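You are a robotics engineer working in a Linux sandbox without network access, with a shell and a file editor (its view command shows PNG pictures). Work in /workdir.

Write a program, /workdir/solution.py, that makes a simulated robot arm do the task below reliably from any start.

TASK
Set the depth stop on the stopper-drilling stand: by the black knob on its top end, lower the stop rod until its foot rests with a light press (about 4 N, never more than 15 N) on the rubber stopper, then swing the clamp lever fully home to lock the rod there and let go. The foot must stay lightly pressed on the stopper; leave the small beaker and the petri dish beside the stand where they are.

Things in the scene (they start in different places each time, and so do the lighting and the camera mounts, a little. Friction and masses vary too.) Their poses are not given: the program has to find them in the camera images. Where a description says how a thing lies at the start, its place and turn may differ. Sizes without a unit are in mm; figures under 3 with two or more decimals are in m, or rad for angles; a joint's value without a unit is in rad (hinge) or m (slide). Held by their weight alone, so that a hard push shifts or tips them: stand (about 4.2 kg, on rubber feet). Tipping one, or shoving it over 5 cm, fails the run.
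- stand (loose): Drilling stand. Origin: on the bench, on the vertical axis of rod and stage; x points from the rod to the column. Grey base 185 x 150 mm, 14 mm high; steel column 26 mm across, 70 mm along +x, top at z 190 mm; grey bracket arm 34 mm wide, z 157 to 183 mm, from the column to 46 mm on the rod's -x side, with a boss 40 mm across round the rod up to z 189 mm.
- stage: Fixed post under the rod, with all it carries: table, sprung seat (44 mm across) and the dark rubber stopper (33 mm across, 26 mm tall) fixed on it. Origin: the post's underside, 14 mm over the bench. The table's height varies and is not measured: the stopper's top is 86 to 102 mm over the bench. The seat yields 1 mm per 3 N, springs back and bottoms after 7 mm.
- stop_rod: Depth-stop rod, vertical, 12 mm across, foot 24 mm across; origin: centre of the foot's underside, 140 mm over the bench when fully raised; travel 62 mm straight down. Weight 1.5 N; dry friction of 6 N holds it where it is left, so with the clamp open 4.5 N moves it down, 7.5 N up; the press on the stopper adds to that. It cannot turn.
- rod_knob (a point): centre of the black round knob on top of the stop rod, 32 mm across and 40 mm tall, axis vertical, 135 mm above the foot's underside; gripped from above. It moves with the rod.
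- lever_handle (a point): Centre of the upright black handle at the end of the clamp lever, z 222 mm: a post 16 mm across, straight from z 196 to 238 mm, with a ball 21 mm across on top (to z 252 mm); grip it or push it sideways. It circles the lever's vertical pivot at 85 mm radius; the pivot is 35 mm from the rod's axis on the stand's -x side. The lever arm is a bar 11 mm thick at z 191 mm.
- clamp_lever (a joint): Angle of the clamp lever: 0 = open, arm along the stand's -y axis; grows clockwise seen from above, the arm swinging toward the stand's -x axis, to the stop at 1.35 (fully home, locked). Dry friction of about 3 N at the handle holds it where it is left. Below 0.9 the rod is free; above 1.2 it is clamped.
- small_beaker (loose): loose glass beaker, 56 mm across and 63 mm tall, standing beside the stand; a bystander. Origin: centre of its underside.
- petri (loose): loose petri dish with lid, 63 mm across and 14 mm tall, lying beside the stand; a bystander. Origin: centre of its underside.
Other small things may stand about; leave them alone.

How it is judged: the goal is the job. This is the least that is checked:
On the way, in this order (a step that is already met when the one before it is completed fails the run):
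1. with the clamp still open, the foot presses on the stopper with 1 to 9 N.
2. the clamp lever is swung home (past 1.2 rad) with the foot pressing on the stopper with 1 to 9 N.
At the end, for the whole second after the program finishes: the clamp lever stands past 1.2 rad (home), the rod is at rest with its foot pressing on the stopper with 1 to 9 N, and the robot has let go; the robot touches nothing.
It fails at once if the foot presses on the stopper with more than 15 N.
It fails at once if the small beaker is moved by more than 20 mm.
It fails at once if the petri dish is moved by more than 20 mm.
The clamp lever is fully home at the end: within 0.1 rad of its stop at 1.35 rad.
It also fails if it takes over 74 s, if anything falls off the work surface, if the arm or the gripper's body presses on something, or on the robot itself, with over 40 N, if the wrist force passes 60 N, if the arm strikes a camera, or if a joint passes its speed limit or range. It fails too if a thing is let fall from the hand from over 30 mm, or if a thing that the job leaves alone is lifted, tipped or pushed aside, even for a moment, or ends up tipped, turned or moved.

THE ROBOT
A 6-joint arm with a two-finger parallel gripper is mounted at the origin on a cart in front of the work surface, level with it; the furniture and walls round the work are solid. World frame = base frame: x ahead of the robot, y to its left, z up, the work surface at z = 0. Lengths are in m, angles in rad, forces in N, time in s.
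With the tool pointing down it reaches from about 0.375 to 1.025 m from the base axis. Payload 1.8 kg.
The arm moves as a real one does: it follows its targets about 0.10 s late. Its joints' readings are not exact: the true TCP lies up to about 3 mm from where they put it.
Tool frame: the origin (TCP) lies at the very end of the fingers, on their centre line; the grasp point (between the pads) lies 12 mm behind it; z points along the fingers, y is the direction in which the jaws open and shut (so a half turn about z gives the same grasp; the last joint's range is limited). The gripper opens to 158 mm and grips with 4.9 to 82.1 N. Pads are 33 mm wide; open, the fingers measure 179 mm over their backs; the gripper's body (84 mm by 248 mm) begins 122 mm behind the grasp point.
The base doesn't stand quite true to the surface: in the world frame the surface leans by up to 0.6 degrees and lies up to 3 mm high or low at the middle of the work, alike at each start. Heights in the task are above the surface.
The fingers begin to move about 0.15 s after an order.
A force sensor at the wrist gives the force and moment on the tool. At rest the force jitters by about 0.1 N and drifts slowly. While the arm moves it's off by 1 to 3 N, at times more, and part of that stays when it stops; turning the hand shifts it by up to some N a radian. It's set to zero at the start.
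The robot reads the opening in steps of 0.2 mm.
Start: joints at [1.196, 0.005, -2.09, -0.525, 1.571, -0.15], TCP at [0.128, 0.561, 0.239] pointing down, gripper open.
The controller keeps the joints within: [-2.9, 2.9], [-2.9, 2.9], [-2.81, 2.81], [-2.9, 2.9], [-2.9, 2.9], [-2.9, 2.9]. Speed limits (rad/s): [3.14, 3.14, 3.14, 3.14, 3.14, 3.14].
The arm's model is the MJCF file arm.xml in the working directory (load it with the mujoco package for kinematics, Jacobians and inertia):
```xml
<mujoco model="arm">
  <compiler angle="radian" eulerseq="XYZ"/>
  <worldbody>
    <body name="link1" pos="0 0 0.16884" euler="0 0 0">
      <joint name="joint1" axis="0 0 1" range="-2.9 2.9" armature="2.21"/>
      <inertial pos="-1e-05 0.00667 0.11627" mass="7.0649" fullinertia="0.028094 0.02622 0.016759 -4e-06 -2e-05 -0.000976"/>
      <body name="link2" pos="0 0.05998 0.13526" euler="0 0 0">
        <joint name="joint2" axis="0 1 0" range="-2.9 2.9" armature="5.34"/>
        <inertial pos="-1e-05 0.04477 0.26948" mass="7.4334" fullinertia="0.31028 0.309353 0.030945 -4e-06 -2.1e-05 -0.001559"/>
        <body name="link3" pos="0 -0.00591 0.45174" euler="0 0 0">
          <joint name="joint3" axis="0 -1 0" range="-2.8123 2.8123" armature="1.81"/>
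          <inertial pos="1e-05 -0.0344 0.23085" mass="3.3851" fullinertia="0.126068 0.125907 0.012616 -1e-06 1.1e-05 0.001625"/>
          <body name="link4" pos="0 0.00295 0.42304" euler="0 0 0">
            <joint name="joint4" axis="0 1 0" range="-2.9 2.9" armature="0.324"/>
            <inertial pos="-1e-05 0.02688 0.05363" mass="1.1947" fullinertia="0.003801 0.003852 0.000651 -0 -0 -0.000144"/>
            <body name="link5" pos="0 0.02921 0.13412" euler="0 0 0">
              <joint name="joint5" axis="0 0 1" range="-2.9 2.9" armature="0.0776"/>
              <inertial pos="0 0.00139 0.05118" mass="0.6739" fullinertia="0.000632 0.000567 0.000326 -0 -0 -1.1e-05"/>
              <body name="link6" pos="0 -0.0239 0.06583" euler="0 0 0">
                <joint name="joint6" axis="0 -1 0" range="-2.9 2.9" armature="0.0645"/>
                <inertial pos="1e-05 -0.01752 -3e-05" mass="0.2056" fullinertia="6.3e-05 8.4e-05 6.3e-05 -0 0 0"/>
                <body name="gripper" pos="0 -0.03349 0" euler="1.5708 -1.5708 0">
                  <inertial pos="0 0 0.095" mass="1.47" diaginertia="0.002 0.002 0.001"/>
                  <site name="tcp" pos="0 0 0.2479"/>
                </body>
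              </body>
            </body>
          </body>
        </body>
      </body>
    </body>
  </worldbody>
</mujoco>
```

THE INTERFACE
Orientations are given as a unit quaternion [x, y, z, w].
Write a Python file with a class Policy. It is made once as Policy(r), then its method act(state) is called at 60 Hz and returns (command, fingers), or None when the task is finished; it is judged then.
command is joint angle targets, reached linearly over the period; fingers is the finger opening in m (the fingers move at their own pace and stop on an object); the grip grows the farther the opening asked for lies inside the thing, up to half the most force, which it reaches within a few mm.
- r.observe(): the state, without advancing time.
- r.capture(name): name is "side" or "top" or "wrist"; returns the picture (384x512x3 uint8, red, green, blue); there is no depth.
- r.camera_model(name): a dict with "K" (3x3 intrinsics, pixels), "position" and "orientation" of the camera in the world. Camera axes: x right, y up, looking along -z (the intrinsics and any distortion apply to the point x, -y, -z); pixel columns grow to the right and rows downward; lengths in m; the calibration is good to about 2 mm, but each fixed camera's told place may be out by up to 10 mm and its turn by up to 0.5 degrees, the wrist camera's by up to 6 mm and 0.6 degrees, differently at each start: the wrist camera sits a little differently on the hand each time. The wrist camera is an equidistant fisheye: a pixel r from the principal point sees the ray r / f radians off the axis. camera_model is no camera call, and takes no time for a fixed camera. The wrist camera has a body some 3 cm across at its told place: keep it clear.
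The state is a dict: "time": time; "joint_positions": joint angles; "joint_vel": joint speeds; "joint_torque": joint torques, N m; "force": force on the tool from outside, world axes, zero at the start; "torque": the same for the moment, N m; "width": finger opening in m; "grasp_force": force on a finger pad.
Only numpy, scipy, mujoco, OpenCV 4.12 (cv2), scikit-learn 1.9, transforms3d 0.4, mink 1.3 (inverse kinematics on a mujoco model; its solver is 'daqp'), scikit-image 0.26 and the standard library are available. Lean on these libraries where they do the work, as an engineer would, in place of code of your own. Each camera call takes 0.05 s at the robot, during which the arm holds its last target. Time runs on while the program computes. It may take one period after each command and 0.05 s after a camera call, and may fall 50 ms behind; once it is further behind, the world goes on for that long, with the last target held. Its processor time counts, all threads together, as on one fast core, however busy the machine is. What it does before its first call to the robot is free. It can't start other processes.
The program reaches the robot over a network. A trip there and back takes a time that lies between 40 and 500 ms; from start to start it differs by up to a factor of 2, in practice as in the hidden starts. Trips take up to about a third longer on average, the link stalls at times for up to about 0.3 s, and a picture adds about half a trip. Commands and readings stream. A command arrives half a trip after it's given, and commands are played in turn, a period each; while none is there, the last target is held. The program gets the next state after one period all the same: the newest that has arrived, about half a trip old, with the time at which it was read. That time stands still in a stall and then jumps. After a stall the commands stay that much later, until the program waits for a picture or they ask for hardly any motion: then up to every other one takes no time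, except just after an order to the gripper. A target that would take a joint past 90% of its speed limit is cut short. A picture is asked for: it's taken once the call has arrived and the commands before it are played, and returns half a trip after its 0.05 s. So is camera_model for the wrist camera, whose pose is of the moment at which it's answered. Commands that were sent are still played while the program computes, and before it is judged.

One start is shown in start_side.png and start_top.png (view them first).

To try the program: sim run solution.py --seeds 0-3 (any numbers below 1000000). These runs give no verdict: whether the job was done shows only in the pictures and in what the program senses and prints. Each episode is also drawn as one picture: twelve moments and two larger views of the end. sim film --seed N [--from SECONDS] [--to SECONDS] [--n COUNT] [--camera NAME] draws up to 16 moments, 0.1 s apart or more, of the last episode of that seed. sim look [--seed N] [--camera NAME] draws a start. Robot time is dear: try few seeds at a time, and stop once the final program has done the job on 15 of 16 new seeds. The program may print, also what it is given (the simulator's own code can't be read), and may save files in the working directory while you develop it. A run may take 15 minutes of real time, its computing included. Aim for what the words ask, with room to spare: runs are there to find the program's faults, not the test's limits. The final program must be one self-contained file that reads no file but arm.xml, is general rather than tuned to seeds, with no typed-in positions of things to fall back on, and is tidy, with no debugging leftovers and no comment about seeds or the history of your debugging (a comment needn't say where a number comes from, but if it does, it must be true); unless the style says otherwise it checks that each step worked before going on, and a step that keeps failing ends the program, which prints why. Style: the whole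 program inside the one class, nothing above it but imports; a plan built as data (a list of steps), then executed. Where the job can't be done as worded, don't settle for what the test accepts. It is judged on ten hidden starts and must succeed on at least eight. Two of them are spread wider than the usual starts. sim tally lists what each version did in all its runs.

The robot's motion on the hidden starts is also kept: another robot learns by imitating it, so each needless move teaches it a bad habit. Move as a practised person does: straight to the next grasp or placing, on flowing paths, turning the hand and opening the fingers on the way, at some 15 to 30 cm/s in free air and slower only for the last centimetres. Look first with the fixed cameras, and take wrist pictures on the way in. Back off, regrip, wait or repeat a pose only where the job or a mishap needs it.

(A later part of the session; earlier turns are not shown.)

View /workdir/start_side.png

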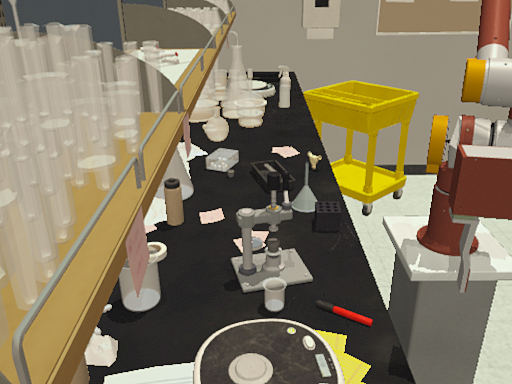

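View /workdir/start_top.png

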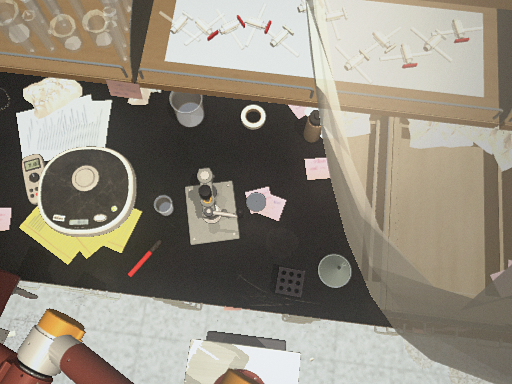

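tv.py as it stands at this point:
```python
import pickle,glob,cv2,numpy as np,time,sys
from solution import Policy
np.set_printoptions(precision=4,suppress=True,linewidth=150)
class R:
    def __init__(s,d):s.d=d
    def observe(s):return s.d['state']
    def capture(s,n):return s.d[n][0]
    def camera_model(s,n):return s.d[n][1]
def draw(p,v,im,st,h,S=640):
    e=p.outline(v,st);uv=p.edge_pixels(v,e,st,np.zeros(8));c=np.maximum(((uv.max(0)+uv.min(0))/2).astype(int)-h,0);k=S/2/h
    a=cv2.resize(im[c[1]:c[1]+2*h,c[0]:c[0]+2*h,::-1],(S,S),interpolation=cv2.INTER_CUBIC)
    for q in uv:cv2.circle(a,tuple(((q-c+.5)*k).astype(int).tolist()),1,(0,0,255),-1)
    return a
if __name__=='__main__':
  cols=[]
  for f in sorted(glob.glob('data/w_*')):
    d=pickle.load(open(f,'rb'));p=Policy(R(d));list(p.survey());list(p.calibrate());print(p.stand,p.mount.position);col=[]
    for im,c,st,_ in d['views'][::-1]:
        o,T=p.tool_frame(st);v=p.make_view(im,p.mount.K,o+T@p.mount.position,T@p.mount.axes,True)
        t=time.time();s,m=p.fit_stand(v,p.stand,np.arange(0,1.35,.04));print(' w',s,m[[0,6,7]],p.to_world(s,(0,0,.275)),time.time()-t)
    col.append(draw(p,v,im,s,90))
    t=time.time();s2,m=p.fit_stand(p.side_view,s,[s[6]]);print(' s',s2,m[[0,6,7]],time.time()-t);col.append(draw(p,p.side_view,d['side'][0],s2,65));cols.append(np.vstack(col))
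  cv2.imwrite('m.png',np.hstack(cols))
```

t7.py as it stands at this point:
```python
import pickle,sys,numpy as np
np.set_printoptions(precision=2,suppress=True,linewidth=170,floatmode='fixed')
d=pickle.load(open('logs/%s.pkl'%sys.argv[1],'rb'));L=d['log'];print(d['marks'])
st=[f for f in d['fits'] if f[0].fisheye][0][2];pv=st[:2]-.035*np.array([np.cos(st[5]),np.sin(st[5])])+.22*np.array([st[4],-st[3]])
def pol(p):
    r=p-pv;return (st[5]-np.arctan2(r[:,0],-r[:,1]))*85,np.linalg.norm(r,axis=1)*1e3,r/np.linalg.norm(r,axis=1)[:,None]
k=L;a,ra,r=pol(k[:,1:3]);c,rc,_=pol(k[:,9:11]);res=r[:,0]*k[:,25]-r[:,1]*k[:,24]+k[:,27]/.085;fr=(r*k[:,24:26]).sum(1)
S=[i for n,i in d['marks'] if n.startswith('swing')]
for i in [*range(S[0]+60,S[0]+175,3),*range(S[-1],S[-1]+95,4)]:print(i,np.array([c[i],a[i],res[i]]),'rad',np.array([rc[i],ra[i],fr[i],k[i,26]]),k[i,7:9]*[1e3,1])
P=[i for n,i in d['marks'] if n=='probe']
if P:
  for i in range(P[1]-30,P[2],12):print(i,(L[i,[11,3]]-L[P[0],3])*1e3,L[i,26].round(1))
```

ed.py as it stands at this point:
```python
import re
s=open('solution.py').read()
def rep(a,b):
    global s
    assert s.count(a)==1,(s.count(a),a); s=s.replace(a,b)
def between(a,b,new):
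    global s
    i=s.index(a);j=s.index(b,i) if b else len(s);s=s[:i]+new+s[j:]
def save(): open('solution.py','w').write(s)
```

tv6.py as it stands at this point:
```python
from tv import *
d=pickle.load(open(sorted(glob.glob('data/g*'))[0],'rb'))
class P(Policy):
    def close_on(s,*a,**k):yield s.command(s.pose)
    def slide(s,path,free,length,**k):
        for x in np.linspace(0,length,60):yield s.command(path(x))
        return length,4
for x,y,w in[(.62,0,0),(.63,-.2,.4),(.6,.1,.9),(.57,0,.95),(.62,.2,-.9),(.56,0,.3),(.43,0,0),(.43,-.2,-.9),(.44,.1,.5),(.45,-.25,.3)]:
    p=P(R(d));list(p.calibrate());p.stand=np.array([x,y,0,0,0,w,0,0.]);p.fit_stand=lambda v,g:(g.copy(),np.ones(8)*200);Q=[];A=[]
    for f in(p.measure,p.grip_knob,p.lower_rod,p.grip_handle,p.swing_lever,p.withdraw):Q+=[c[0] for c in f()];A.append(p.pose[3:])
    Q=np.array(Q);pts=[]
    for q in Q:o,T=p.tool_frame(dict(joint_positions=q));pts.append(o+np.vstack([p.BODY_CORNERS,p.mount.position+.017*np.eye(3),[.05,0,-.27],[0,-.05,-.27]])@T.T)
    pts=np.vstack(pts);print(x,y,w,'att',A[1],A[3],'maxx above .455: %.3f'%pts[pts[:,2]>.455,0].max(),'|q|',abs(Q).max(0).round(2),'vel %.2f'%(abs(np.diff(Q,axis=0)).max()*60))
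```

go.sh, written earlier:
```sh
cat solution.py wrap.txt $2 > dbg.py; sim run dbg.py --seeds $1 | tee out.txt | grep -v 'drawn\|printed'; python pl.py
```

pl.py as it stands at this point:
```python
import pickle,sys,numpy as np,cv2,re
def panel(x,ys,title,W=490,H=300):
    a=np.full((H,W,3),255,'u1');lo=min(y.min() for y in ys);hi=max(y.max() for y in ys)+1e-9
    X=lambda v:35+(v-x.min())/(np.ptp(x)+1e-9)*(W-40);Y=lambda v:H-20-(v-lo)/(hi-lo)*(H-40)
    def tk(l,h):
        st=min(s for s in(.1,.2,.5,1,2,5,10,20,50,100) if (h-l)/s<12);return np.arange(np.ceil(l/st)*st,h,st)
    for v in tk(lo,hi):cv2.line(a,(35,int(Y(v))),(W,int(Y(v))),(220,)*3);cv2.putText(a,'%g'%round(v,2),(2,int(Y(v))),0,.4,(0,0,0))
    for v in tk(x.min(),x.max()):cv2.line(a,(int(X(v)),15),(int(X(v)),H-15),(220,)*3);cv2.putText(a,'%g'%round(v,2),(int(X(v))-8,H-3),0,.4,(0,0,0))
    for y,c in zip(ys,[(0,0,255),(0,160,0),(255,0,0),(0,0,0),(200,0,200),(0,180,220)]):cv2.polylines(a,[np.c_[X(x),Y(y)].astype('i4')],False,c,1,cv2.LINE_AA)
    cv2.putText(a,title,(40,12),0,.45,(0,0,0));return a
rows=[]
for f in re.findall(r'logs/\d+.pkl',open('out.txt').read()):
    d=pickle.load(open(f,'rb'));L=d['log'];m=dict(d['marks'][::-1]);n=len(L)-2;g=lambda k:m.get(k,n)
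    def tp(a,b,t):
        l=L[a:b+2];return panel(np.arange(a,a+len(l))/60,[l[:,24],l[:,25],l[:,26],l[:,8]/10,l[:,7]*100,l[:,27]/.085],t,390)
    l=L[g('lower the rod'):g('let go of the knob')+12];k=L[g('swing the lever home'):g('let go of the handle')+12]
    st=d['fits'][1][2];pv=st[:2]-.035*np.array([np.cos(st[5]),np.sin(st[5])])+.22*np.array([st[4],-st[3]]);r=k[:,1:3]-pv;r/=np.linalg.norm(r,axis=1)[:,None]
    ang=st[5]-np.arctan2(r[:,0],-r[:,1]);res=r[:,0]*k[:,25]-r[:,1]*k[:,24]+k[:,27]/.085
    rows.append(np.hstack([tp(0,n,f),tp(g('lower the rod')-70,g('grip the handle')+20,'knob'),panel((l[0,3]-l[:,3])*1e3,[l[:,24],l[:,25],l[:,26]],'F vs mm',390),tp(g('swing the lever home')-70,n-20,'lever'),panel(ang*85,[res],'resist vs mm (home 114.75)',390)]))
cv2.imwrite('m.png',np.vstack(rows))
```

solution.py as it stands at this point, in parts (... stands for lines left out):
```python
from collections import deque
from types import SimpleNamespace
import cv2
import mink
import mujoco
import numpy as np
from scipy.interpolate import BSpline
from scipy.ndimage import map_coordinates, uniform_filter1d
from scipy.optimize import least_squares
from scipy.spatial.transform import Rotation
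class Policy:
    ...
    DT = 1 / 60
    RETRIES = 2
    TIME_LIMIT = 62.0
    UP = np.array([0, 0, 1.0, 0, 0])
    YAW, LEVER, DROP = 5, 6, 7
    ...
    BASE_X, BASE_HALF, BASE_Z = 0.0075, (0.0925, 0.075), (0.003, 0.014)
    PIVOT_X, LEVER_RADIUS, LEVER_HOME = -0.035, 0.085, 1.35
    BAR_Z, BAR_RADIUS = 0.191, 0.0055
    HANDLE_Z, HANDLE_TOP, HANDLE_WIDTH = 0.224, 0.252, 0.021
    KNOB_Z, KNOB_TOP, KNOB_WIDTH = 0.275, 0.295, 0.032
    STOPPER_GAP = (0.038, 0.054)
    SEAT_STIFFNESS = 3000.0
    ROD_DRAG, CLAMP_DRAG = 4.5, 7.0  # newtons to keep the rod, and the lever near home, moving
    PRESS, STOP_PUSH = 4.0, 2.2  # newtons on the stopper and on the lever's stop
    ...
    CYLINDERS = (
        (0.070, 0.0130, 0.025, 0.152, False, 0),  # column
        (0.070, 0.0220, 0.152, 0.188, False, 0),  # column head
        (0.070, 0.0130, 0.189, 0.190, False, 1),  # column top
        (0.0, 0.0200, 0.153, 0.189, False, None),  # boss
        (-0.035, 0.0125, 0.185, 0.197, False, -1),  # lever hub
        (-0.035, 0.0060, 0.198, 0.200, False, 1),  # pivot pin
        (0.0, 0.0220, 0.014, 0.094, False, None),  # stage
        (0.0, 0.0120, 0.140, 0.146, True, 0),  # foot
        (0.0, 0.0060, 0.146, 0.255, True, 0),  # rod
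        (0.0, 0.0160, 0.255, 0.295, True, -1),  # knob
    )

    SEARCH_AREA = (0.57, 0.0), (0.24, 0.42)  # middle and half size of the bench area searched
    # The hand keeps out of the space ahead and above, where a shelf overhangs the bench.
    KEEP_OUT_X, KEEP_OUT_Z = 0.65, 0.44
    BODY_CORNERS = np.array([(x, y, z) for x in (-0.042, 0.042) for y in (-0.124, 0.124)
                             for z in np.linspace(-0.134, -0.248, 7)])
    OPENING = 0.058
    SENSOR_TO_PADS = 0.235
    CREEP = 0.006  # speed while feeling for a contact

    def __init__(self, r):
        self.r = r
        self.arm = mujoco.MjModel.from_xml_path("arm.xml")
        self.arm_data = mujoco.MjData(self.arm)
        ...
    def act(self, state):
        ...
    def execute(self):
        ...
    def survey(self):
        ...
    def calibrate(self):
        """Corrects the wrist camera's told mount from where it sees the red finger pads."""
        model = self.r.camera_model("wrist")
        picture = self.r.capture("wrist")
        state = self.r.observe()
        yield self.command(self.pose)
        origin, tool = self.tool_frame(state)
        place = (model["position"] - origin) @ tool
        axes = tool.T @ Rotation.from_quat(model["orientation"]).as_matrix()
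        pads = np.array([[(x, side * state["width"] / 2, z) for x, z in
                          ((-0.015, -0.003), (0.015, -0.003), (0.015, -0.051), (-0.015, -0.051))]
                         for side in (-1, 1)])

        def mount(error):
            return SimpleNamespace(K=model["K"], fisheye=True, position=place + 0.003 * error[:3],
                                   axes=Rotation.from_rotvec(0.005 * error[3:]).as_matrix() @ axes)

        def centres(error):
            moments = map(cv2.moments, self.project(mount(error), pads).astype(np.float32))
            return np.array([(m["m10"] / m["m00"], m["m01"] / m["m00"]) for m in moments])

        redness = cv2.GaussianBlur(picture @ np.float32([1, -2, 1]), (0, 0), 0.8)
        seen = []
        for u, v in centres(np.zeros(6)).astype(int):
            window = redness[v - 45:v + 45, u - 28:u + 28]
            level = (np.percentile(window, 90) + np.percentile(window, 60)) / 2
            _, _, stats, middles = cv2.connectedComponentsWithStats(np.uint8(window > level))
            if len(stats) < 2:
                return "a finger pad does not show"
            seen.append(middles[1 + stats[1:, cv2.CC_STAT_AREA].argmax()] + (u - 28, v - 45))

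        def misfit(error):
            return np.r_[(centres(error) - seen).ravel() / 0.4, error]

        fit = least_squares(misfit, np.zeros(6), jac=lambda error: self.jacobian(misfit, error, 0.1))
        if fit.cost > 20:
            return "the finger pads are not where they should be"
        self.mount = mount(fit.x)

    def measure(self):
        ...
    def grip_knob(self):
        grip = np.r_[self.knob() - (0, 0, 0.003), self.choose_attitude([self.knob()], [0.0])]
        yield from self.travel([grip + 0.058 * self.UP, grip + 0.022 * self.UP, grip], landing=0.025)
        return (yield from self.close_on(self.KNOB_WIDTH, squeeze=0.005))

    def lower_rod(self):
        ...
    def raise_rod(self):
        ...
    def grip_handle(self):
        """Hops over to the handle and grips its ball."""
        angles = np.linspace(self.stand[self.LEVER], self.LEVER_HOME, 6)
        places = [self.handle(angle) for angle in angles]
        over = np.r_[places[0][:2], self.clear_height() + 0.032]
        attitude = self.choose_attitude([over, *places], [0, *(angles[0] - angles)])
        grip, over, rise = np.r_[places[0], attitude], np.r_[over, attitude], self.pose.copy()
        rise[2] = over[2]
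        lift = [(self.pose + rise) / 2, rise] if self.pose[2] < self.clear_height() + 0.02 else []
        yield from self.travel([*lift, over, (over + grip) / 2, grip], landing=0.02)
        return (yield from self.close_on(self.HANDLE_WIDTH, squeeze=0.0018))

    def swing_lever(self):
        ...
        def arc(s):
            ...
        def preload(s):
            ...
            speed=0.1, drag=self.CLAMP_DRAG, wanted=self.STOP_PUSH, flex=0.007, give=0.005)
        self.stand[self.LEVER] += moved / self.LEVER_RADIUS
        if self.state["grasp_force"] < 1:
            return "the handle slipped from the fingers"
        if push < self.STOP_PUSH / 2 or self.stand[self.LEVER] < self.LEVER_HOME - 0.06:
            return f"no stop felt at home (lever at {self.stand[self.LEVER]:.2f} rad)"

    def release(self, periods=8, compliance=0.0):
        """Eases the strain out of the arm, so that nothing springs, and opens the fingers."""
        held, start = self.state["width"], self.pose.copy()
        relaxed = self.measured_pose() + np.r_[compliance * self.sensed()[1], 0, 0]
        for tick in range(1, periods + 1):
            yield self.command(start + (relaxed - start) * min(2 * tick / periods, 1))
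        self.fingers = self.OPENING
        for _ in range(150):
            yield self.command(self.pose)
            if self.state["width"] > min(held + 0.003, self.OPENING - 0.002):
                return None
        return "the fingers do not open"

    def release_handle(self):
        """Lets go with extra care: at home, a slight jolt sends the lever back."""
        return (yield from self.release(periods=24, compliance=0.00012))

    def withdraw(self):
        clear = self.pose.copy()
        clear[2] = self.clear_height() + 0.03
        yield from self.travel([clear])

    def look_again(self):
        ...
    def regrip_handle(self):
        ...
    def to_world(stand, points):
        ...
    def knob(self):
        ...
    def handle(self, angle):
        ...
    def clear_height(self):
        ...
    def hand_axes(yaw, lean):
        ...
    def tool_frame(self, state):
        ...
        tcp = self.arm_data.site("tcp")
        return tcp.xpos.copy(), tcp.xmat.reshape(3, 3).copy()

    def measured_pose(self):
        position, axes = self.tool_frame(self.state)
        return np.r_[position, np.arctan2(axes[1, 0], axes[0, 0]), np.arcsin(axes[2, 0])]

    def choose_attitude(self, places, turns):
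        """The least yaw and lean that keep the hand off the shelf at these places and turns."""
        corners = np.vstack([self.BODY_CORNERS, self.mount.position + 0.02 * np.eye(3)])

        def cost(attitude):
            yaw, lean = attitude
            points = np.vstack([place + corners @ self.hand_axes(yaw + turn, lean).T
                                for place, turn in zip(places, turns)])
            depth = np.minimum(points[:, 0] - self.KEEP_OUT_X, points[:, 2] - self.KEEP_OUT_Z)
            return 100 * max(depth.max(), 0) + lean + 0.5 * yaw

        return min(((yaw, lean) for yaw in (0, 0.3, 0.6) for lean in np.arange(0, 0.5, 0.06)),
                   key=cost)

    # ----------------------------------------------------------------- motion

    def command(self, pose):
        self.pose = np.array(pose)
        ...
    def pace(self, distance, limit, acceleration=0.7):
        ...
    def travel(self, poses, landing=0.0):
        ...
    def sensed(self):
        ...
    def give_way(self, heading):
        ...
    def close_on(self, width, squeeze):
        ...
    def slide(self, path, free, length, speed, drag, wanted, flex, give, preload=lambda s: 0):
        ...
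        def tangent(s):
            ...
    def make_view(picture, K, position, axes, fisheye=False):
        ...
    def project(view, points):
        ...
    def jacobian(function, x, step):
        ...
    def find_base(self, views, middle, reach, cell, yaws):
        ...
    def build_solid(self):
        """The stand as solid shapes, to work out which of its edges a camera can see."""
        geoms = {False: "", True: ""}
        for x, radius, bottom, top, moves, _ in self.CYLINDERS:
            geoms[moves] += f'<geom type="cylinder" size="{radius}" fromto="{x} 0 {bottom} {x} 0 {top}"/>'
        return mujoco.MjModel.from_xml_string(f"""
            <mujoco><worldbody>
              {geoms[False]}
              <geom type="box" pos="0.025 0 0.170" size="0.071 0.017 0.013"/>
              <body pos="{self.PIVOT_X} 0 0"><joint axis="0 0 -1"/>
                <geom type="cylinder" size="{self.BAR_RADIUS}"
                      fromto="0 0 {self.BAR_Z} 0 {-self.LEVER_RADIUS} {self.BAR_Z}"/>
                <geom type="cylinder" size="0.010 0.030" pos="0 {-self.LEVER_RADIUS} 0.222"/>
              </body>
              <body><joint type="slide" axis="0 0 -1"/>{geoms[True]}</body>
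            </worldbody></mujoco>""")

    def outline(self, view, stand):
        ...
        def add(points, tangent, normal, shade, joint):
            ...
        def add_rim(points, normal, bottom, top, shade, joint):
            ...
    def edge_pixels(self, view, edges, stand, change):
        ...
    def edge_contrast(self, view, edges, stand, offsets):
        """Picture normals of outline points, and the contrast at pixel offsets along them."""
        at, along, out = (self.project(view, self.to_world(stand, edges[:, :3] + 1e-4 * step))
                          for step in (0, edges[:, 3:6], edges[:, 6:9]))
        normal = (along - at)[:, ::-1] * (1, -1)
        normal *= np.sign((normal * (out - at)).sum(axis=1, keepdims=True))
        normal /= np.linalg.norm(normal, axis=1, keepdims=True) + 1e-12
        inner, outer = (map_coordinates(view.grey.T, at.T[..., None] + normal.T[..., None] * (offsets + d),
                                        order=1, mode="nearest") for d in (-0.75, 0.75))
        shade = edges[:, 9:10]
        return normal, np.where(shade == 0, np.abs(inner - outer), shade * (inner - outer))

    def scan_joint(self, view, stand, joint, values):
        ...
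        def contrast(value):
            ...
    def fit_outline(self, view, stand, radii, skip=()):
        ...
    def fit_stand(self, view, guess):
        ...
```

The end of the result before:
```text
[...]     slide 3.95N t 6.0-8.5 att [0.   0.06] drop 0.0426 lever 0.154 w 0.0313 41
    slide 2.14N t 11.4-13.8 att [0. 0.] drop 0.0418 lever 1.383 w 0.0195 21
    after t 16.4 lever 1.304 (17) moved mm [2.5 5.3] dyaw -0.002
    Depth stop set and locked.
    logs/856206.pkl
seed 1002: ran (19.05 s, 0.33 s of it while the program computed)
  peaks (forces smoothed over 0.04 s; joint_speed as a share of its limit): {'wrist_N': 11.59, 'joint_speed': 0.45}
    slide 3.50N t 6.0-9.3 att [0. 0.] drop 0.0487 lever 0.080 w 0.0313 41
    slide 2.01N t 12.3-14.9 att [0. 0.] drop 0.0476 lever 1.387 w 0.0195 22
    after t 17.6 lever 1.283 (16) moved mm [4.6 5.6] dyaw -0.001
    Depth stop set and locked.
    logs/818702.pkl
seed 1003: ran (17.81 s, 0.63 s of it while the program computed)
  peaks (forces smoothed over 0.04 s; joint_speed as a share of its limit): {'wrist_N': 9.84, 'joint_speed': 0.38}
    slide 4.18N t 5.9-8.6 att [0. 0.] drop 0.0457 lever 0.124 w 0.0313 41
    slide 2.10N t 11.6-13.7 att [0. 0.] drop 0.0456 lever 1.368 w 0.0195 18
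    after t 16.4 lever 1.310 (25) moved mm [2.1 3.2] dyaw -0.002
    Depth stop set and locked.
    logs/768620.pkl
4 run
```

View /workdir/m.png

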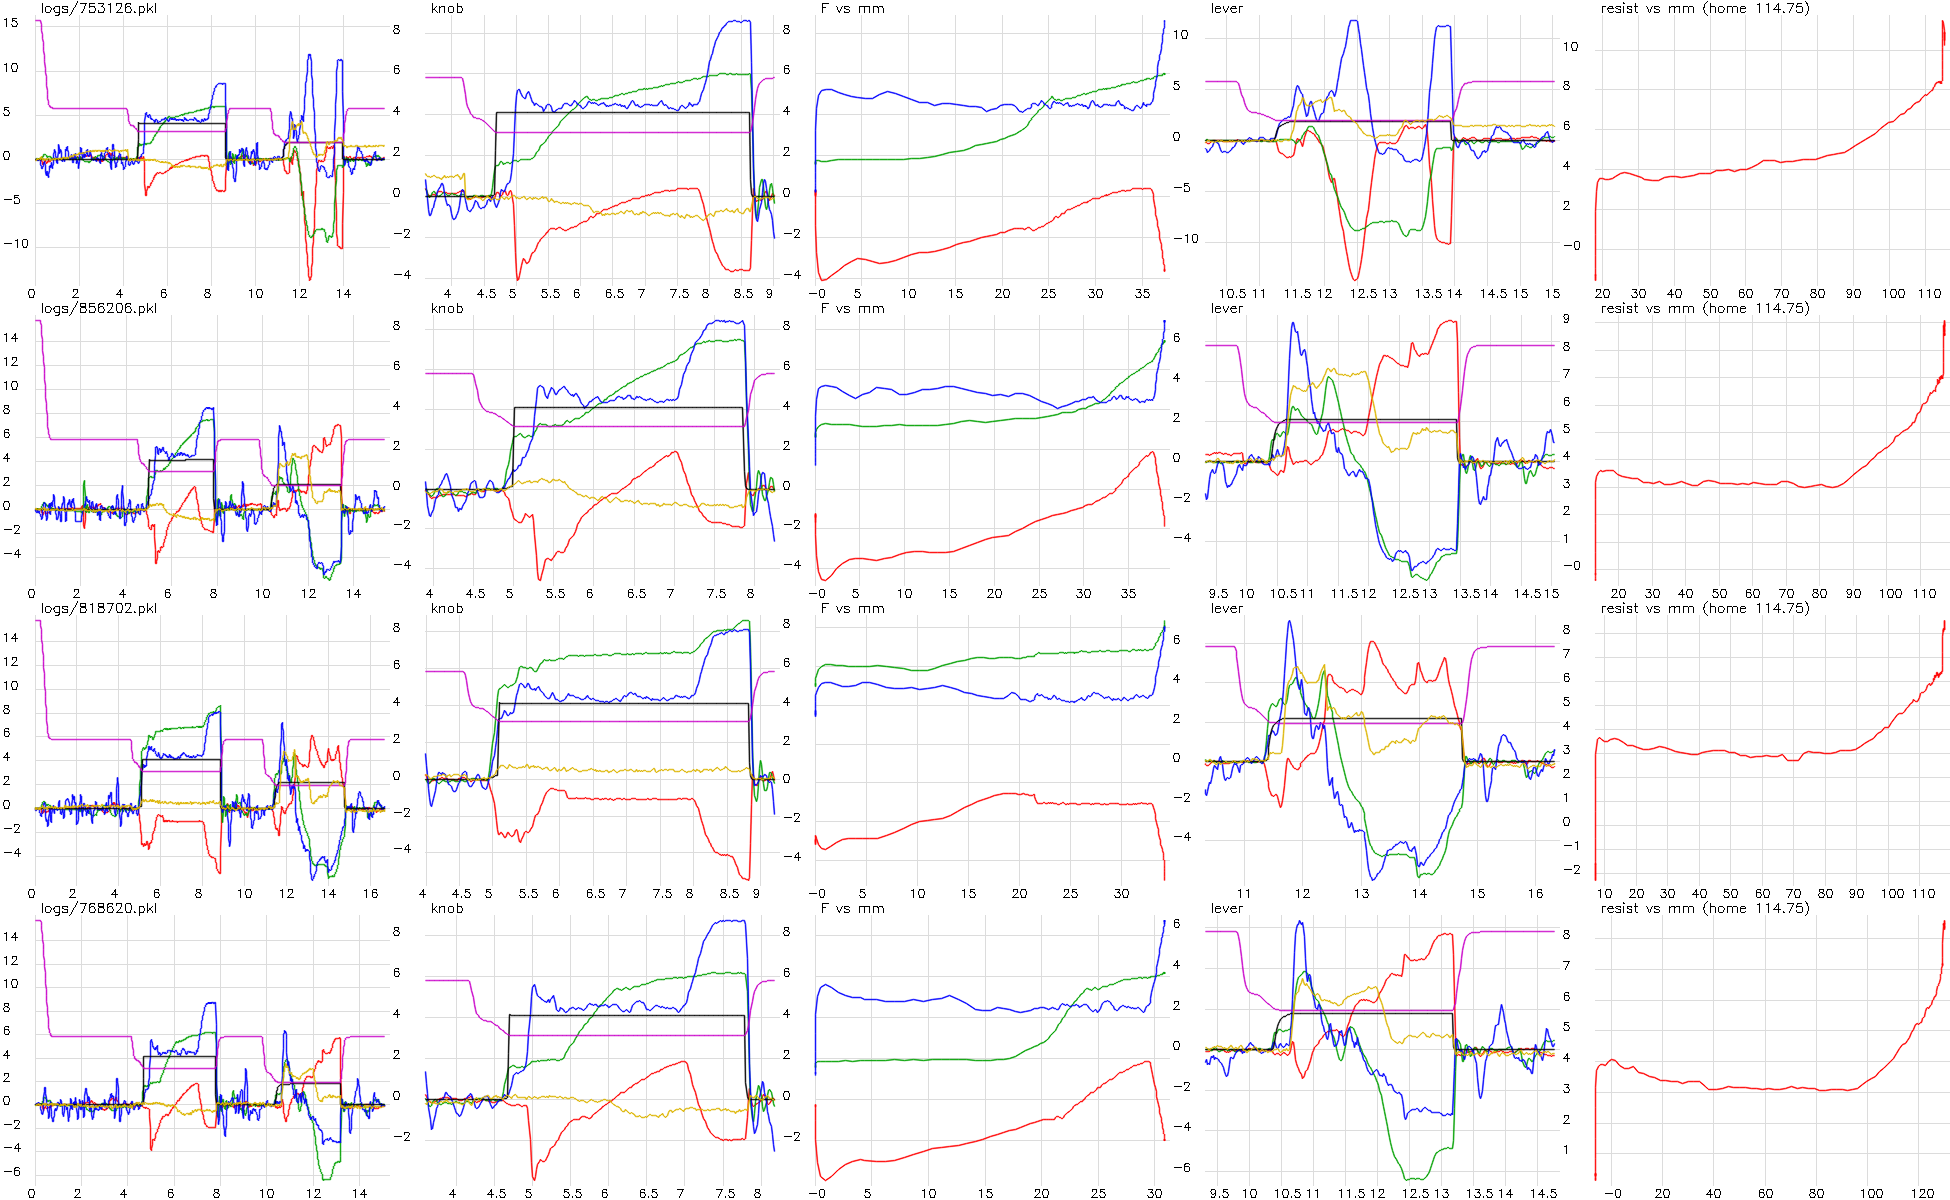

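```bash
cd /workdir; cat > tv8.py <<'E'
from tv import *
import re
A=[];B=[]
for f in re.findall(r'logs/\d+.pkl',open('out.txt').read()):
    d=pickle.load(open(f,'rb'));p=Policy(R({'state':dict(joint_positions=d['log'][0,18:24],width=.1)}));v,g,s=d['fits'][-1];print(d['mount'].position,g,s)
    A.append(draw(p,v,d['pics'][-1][1],s,100,490));B.append(draw(p,d['fits'][-2][0],d['pics'][-2][1],d['fits'][-2][2],100,490))
cv2.imwrite('m2.png',np.vstack([np.hstack(B),np.hstack(A)]))
E
python tv8.py; sed -i 's/^for i in \[\*range(S\[0\]+60.*\]:print/E=dict(d["marks"])["let go of the handle"]\nfor i in range(E-45,E+66,3):print/' t7.py; python t7.py 818702;python t7.py 856206
```

View /workdir/m2.png

```text
[ 0.0753  0.0203 -0.2247] [ 0.5221  0.0583 -0.0002  0.0093 -0.0138 -0.1164  1.3508  0.05  ] [ 0.5219  0.0592 -0.0009 -0.0015 -0.0055 -0.1161  1.3497  0.0562]
[ 0.0787  0.0173 -0.2271] [ 0.5634 -0.0472 -0.0005  0.0051 -0.0062  0.1634  1.3831  0.0417] [ 0.5659 -0.0419 -0.0029  0.0063 -0.0019  0.1616  1.3044  0.0407]
[ 0.0763  0.0205 -0.2221] [ 0.4974 -0.1052 -0.0009  0.0095 -0.0024 -0.0418  1.3869  0.0478] [ 0.502  -0.0996 -0.0024  0.0116 -0.0044 -0.043   1.2828  0.0453]
[ 0.0783  0.0202 -0.2272] [ 0.4825  0.0331 -0.0011  0.0039 -0.0143  0.5291  1.3676  0.045 ] [ 0.4846  0.0363 -0.0027 -0.0041 -0.0037  0.5271  1.3099  0.0473]
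[('find the stand', 0), ('calibrate the wrist camera', 1), ('measure the stand', 2), ('grip the knob', 176), ('lower the rod', 309), ('let go of the knob', 509), ('grip the handle', 532), ('swing the lever home', 689), ('let go of the handle', 848), ('move clear', 887), ('back', 931), ('after', 980)]
803 [119.60 114.89   6.18] rad [82.85 83.49 -4.01 -5.16] [19.47 21.84]
806 [119.85 115.05   6.22] rad [82.84 83.48 -3.84 -4.72] [19.47 21.85]
809 [120.09 115.22   6.30] rad [82.84 83.48 -3.60 -4.42] [19.47 21.85]
812 [120.34 115.40   6.36] rad [82.84 83.48 -3.33 -4.39] [19.47 21.85]
815 [120.61 115.59   6.23] rad [82.85 83.47 -3.14 -4.23] [19.47 21.85]
818 [120.87 115.78   6.30] rad [82.86 83.47 -2.99 -4.17] [19.47 21.85]
821 [121.17 115.98   6.18] rad [82.87 83.47 -2.84 -4.06] [19.47 21.85]
824 [121.45 116.19   6.29] rad [82.88 83.46 -2.68 -4.13] [19.47 21.85]
827 [121.73 116.42   6.31] rad [82.90 83.47 -2.68 -4.09] [19.47 21.84]
830 [122.01 116.76   6.35] rad [82.91 83.49 -3.01 -4.51] [19.47 21.84]
833 [122.29 117.05   6.44] rad [82.91 83.49 -3.13 -4.41] [19.47 21.85]
836 [122.58 117.27   6.66] rad [82.92 83.50 -3.33 -4.48] [19.47 21.84]
839 [122.67 117.40   8.20] rad [82.90 83.51 -4.09 -5.32] [19.47 21.84]
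842 [122.70 117.64   8.13] rad [82.88 83.53 -3.63 -5.12] [19.47 21.85]
845 [122.74 117.85   8.16] rad [82.87 83.53 -3.28 -5.17] [19.47 21.85]
848 [122.29 117.93   8.30] rad [82.87 83.54 -3.18 -4.89] [19.47 21.84]
851 [120.89 117.95   8.40] rad [82.92 83.54 -3.28 -4.78] [19.47 21.85]
854 [119.50 117.97   8.52] rad [82.99 83.55 -3.22 -4.57] [19.47 21.84]
857 [118.10 117.95   8.31] rad [83.09 83.56 -3.32 -4.37] [19.47 21.84]
860 [117.17 117.93   8.13] rad [83.16 83.58 -3.69 -4.12] [19.47 21.84]
863 [117.17 117.91   7.93] rad [83.16 83.61 -4.11 -3.71] [19.47 21.83]
866 [117.17 117.89   7.64] rad [83.16 83.63 -4.57 -3.44] [19.47 21.83]
869 [117.17 117.82   6.61] rad [83.16 83.61 -3.91 -2.94] [19.47 21.84]
872 [117.17 117.78   5.86] rad [83.16 83.59 -3.21 -2.57] [19.47 21.85]
875 [117.17 117.76   5.37] rad [83.16 83.57 -2.64 -2.18] [19.47 21.85]
878 [117.17 117.74   5.05] rad [83.16 83.56 -2.11 -1.83] [19.47 21.86]
881 [117.17 117.71   4.54] rad [83.16 83.54 -1.59 -1.57] [19.47 21.86]
884 [117.17 117.70   4.29] rad [83.16 83.53 -1.23 -1.36] [19.47 21.86]
887 [117.17 118.28   0.36] rad [83.16 83.21 -0.10 -0.29] [24.43  0.00]
890 [117.17 118.11  -0.39] rad [83.16 83.43  0.11 -0.00] [35.75  0.00]
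893 [117.17 117.83  -0.13] rad [83.16 83.65  0.10  0.09] [48.85  0.00]
896 [117.17 117.88  -0.20] rad [83.16 83.70  0.03  0.16] [54.69  0.00]
899 [117.17 117.73  -0.17] rad [83.16 83.76 -0.00  0.03] [56.82  0.00]
902 [117.17 117.61  -0.23] rad [83.16 83.74  0.09  0.28] [57.52  0.00]
905 [117.17 117.74  -0.11] rad [83.16 83.98 -0.15  0.17] [57.88  0.00]
908 [117.17 118.45  -0.10] rad [83.16 85.34  0.02 -1.72] [57.88  0.00]
911 [117.17 118.89  -0.34] rad [83.16 85.69  0.24 -1.81] [58.06  0.00]
[('find the stand', 0), ('calibrate the wrist camera', 1), ('measure the stand', 2), ('grip the knob', 174), ('lower the rod', 304), ('let go of the knob', 452), ('grip the handle', 474), ('swing the lever home', 629), ('let go of the handle', 771), ('move clear', 809), ('back', 854), ('after', 903)]
726 [117.56 112.72   6.36] rad [82.65 83.61 -2.49 -2.79] [19.47 21.03]
729 [117.81 113.57   6.46] rad [82.65 83.62 -2.91 -3.63] [19.47 21.03]
732 [118.08 114.24   6.52] rad [82.65 83.64 -3.26 -4.31] [19.47 21.03]
735 [118.34 114.76   6.72] rad [82.64 83.64 -3.35 -4.60] [19.47 21.03]
738 [118.57 115.10   6.82] rad [82.64 83.63 -3.25 -4.81] [19.47 21.03]
741 [118.80 115.39   6.85] rad [82.64 83.63 -3.09 -4.84] [19.47 21.03]
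744 [119.06 115.65   6.85] rad [82.63 83.63 -2.99 -4.95] [19.47 21.03]
747 [119.30 115.86   7.04] rad [82.63 83.63 -2.85 -4.52] [19.47 21.03]
750 [119.54 116.08   6.95] rad [82.64 83.62 -2.76 -4.47] [19.47 21.03]
753 [119.79 116.31   7.06] rad [82.64 83.63 -2.71 -4.55] [19.47 21.03]
756 [120.05 116.54   6.99] rad [82.65 83.62 -2.67 -4.42] [19.47 21.03]
759 [120.30 116.76   7.17] rad [82.65 83.63 -2.76 -4.65] [19.47 21.00]
762 [120.39 116.83   8.64] rad [82.64 83.64 -3.52 -5.42] [19.47 21.02]
765 [120.39 117.06   8.70] rad [82.62 83.65 -3.28 -5.22] [19.47 21.03]
768 [120.41 117.26   8.61] rad [82.61 83.65 -3.05 -5.17] [19.47 21.03]
771 [120.09 117.31   8.74] rad [82.65 83.65 -3.00 -5.02] [19.47 21.03]
774 [119.08 117.31   8.86] rad [82.81 83.66 -3.02 -4.99] [19.47 21.02]
777 [118.08 117.31   9.10] rad [82.99 83.66 -3.00 -5.08] [19.47 21.03]
780 [117.08 117.31   8.79] rad [83.17 83.67 -3.21 -4.91] [19.47 21.02]
783 [116.42 117.29   8.68] rad [83.30 83.70 -3.67 -4.77] [19.47 21.02]
786 [116.42 117.27   8.53] rad [83.30 83.72 -4.10 -4.46] [19.47 21.01]
789 [116.42 117.27   8.49] rad [83.30 83.75 -4.63 -4.38] [19.47 21.02]
792 [116.42 117.26   8.28] rad [83.30 83.76 -4.83 -4.38] [19.47 21.02]
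795 [116.42 117.26   8.27] rad [83.30 83.76 -4.95 -4.36] [19.47 21.03]
798 [116.42 117.25   8.21] rad [83.30 83.76 -5.00 -4.36] [19.47 21.02]
801 [116.42 117.25   8.29] rad [83.30 83.76 -5.00 -4.31] [19.47 21.02]
804 [116.42 117.25   8.20] rad [83.30 83.76 -4.96 -4.43] [19.47 21.03]
807 [116.42 117.30   6.78] rad [83.30 83.76 -4.20 -3.10] [19.82  1.97]
810 [116.42 118.67   0.04] rad [83.30 83.71  0.17  0.43] [27.79  0.00]
813 [116.42 118.71  -0.42] rad [83.30 84.08  0.02 -0.26] [40.36  0.00]
816 [116.42 118.42   0.53] rad [83.30 84.26  0.41 -0.25] [51.51  0.00]
819 [116.42 118.84  -0.08] rad [83.30 83.69 -0.01 -0.05] [55.75  0.00]
822 [116.42 118.21   0.06] rad [83.30 83.97  0.09  0.27] [57.17  0.00]
825 [116.42 118.55   0.30] rad [83.30 83.97  0.11 -0.36] [57.70  0.00]
828 [116.42 119.25   0.03] rad [83.30 84.82 -0.06 -1.81] [57.88  0.00]
831 [116.42 119.49   0.14] rad [83.30 85.33  0.38 -1.99] [57.88  0.00]
834 [116.42 119.24  -0.02] rad [83.30 84.65  0.10 -1.87] [58.06  0.00]
```

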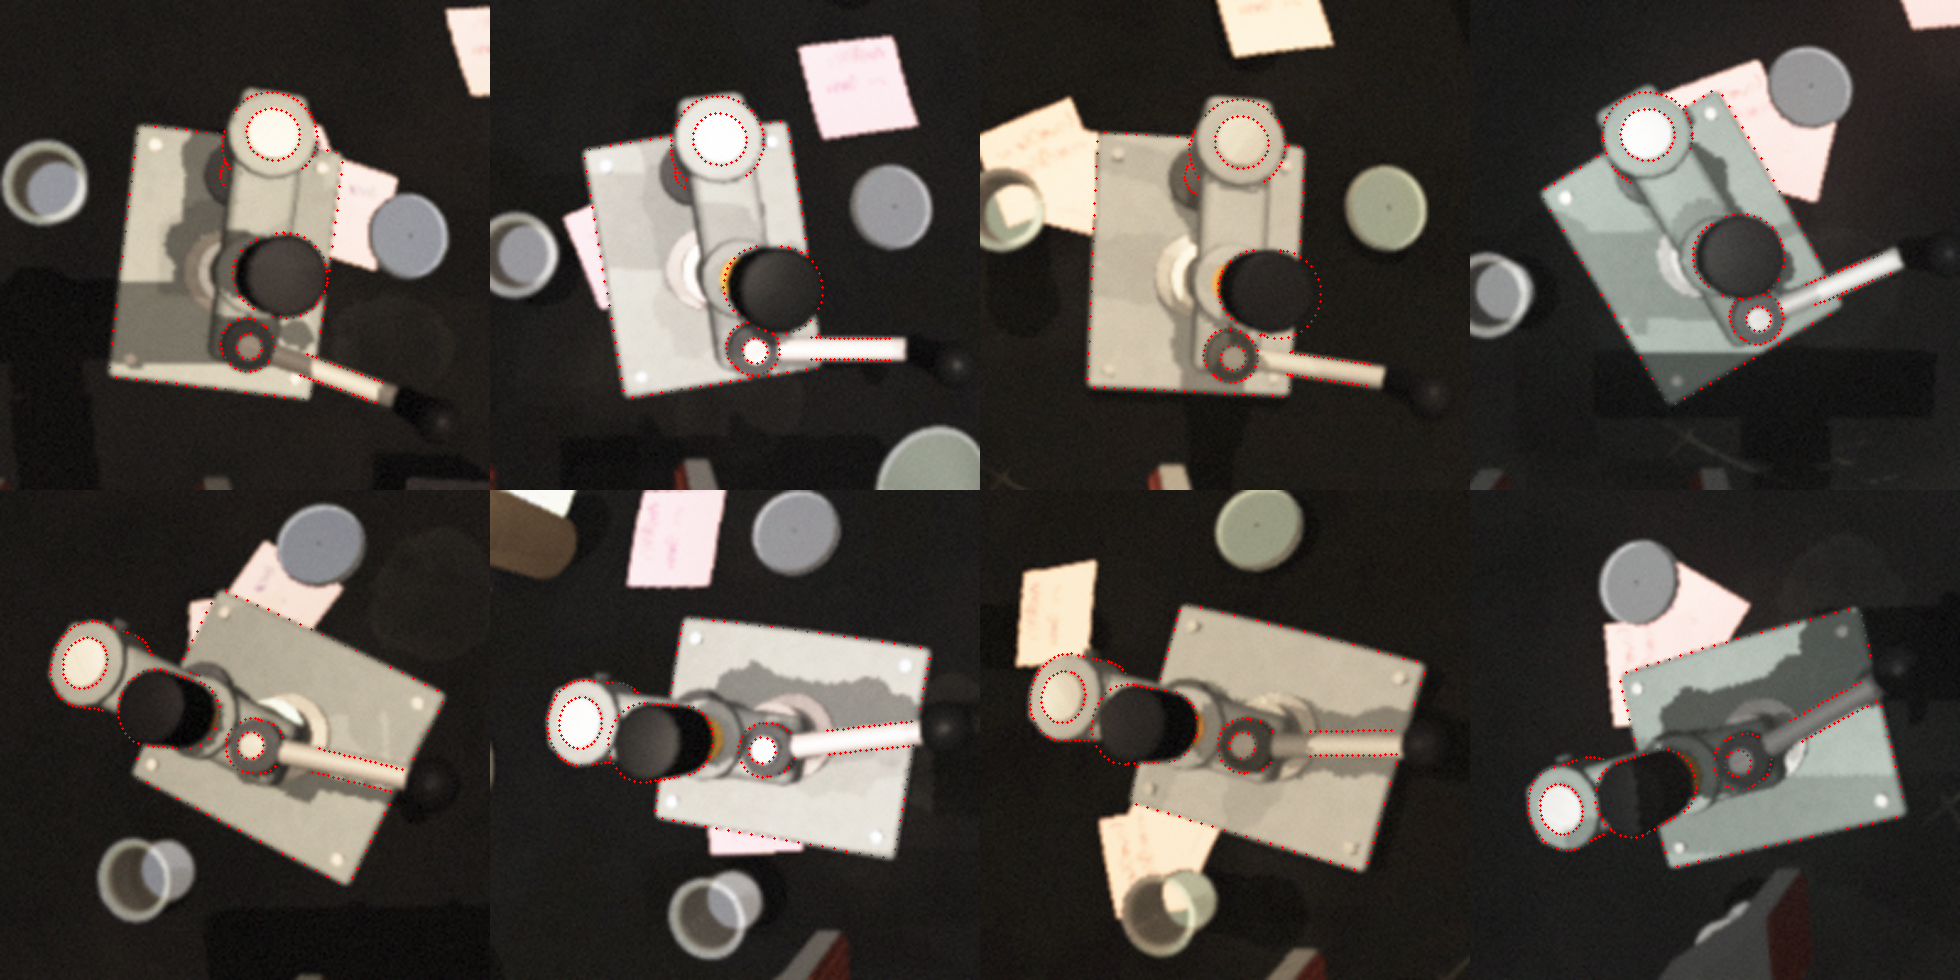

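```bash
cd /workdir; cat > e13.py <<'E'
from ed import *
between("    def release(","    def withdraw",'''    def release(self, gently=0.001):
        """Opens the fingers, the first `gently` metres slowly, while the arm's strain eases."""
        held, start, relaxed = self.state["width"], self.pose.copy(), self.measured_pose()
        for share in np.linspace(0, 1, 4 + int(gently / (0.012 * self.DT))):
            self.fingers = held + (gently + 0.0005) * share - 0.0005
            yield self.command(start + (relaxed - start) * share)
        self.fingers = self.OPENING
        for _ in range(150):
            yield self.command(self.pose)
            if self.state["width"] > min(held + gently + 0.002, self.OPENING - 0.002):
                return None
        return "the fingers do not open"

    def release_handle(self):
        """Lets the lever settle against the rear pad; set free at once, it would spring back."""
        return (yield from self.release(gently=0.007))

''')
rep('"""Hops over to the handle and grips its ball."""','"""Hops over to the handle and grips its ball, jaws aslant so one pad is behind it."""')
rep("        attitude = self.choose_attitude([over, *places], [0, *(angles[0] - angles)])\n",'''        along_lever = self.stand[self.YAW] - angles[0]
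        yaws = [yaw for yaw in np.linspace(-0.45, 1.2, 12) if abs(yaw - along_lever) > 0.7]
        attitude = self.choose_attitude([over, *places], [0, *(angles[0] - angles)], yaws)
''')
rep("self.choose_attitude([self.knob()], [0.0])]","self.choose_attitude([self.knob()], [0], [0])]")
rep("def choose_attitude(self, places, turns):","def choose_attitude(self, places, turns, yaws):")
rep("lean + 0.5 * yaw\n","lean + 0.3 * abs(yaw)\n")
rep('''for yaw in (0, 0.3, 0.6) for lean in np.arange(0, 0.5, 0.06)),
                   key=cost)''',"for yaw in yaws for lean in np.arange(0, 0.5, 0.06)), key=cost)")
between("        pads = np.array","\n        def mount",'''        pads = np.array([self.PAD_PATCH + (0, side * state["width"] / 2, 0) for side in (-1, 1)])
''')
rep("    OPENING = 0.058\n","""    # A pad's red patch as it shows in pictures, in the tool frame with the jaws shut.
    PAD_PATCH = np.array([(-0.014, -0.001, -0.005), (0.016, -0.001, -0.005),
                          (0.016, -0.001, -0.053), (-0.014, -0.001, -0.053)])
    OPENING = 0.058
""")
rep("""            geoms[moves] += f'<geom type="cylinder" size="{radius}" fromto="{x} 0 {bottom} {x} 0 {top}"/>'""","""            ends = f"{x} 0 {bottom} {x} 0 {top}"
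            geoms[moves] += f'<geom type="cylinder" size="{radius}" fromto="{ends}"/>'""")
between("        inner, outer = (","        shade = edges",'''        inner, outer = (
            map_coordinates(view.grey.T, at.T[..., None] + normal.T[..., None] * (offsets + d),
                            order=1, mode="nearest") for d in (-0.75, 0.75))
''')
save()
E
python e13.py; python tv6.py; sh go.sh 1001-1003 after.txt | grep -v fit
```

View /workdir/m.png

```text
0.62 0 0 att [0.  0.3] [0.75 0.48] maxx above .455: 0.645 |q| [1.2  0.35 2.65 1.46 2.03 1.24] vel 2.36
0.63 -0.2 0.4 att [0.   0.36] [-0.3   0.42] maxx above .455: 0.676 |q| [1.2  0.51 2.29 1.3  1.75 1.43] vel 1.92
0.6 0.1 0.9 att [0.   0.24] [-0.    0.42] maxx above .455: 0.651 |q| [1.2  0.28 2.36 1.32 1.62 1.61] vel 1.89
0.57 0 0.95 att [0.   0.12] [-0.   0.3] maxx above .455: 0.643 |q| [1.2  0.42 2.35 1.08 1.66 1.32] vel 1.79
0.62 0.2 -0.9 att [0.  0.3] [0.6 0. ] maxx above .455: 0.667 |q| [1.2  0.17 2.21 1.1  1.6  1.28] vel 1.79
0.56 0 0.3 att [0.   0.06] [-0.45  0.  ] maxx above .455: 0.644 |q| [1.2  0.43 2.37 0.7  1.58 1.7 ] vel 1.79
0.43 0 0 att [0. 0.] [0.75 0.  ] maxx above .455: 0.526 |q| [1.2  0.8  2.58 0.54 1.57 1.18] vel 2.18
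0.43 -0.2 -0.9 att [0. 0.] [-0.  0.] maxx above .455: 0.526 |q| [1.2  0.85 2.52 0.58 1.57 0.99] vel 1.93
0.44 0.1 0.5 att [0. 0.] [-0.3  0. ] maxx above .455: 0.537 |q| [1.2  0.7  2.54 0.56 1.57 1.69] vel 1.86
0.45 -0.25 0.3 att [0. 0.] [-0.45  0.  ] maxx above .455: 0.546 |q| [1.2  0.84 2.38 0.6  1.57 1.07] vel 1.64
seed 1001: ran (17.98 s, 0.33 s of it while the program computed)
  peaks (forces smoothed over 0.04 s; joint_speed as a share of its limit): {'wrist_N': 8.81, 'joint_speed': 0.6}
    slide 3.96N t 6.0-8.5 att [0.   0.06] drop 0.0427 lever 0.154 w 0.0313 41
    slide 2.93N t 11.6-13.7 att [0.75 0.  ] drop 0.0417 lever 1.357 w 0.0196 25
    after t 16.6 lever 1.307 (21) moved mm [0.6 3.2] dyaw -0.001
    Depth stop set and locked.
    logs/856206.pkl
seed 1002: ran (18.97 s, 0.33 s of it while the program computed)
  peaks (forces smoothed over 0.04 s; joint_speed as a share of its limit): {'wrist_N': 9.56, 'joint_speed': 0.56}
    slide 4.07N t 6.0-9.2 att [0. 0.] drop 0.0487 lever 0.080 w 0.0313 41
    slide 4.62N t 12.3-14.6 att [0.6 0. ] drop 0.0473 lever 1.354 w 0.0196 26
    after t 17.5 lever 1.335 (15) moved mm [2.1 3.3] dyaw 0.000
    Depth stop set and locked.
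    logs/818702.pkl
seed 1003: ran (17.99 s, 0.63 s of it while the program computed)
  peaks (forces smoothed over 0.04 s; joint_speed as a share of its limit): {'wrist_N': 9.3, 'joint_speed': 0.38}
    slide 4.15N t 5.9-8.6 att [0. 0.] drop 0.0457 lever 0.125 w 0.0313 41
    slide 2.84N t 11.6-13.6 att [-0.3  0. ] drop 0.0457 lever 1.356 w 0.0195 23
    after t 16.5 lever 1.319 (26) moved mm [3.  0.5] dyaw 0.000
    Depth stop set and locked.
    logs/768620.pkl
3 run
```

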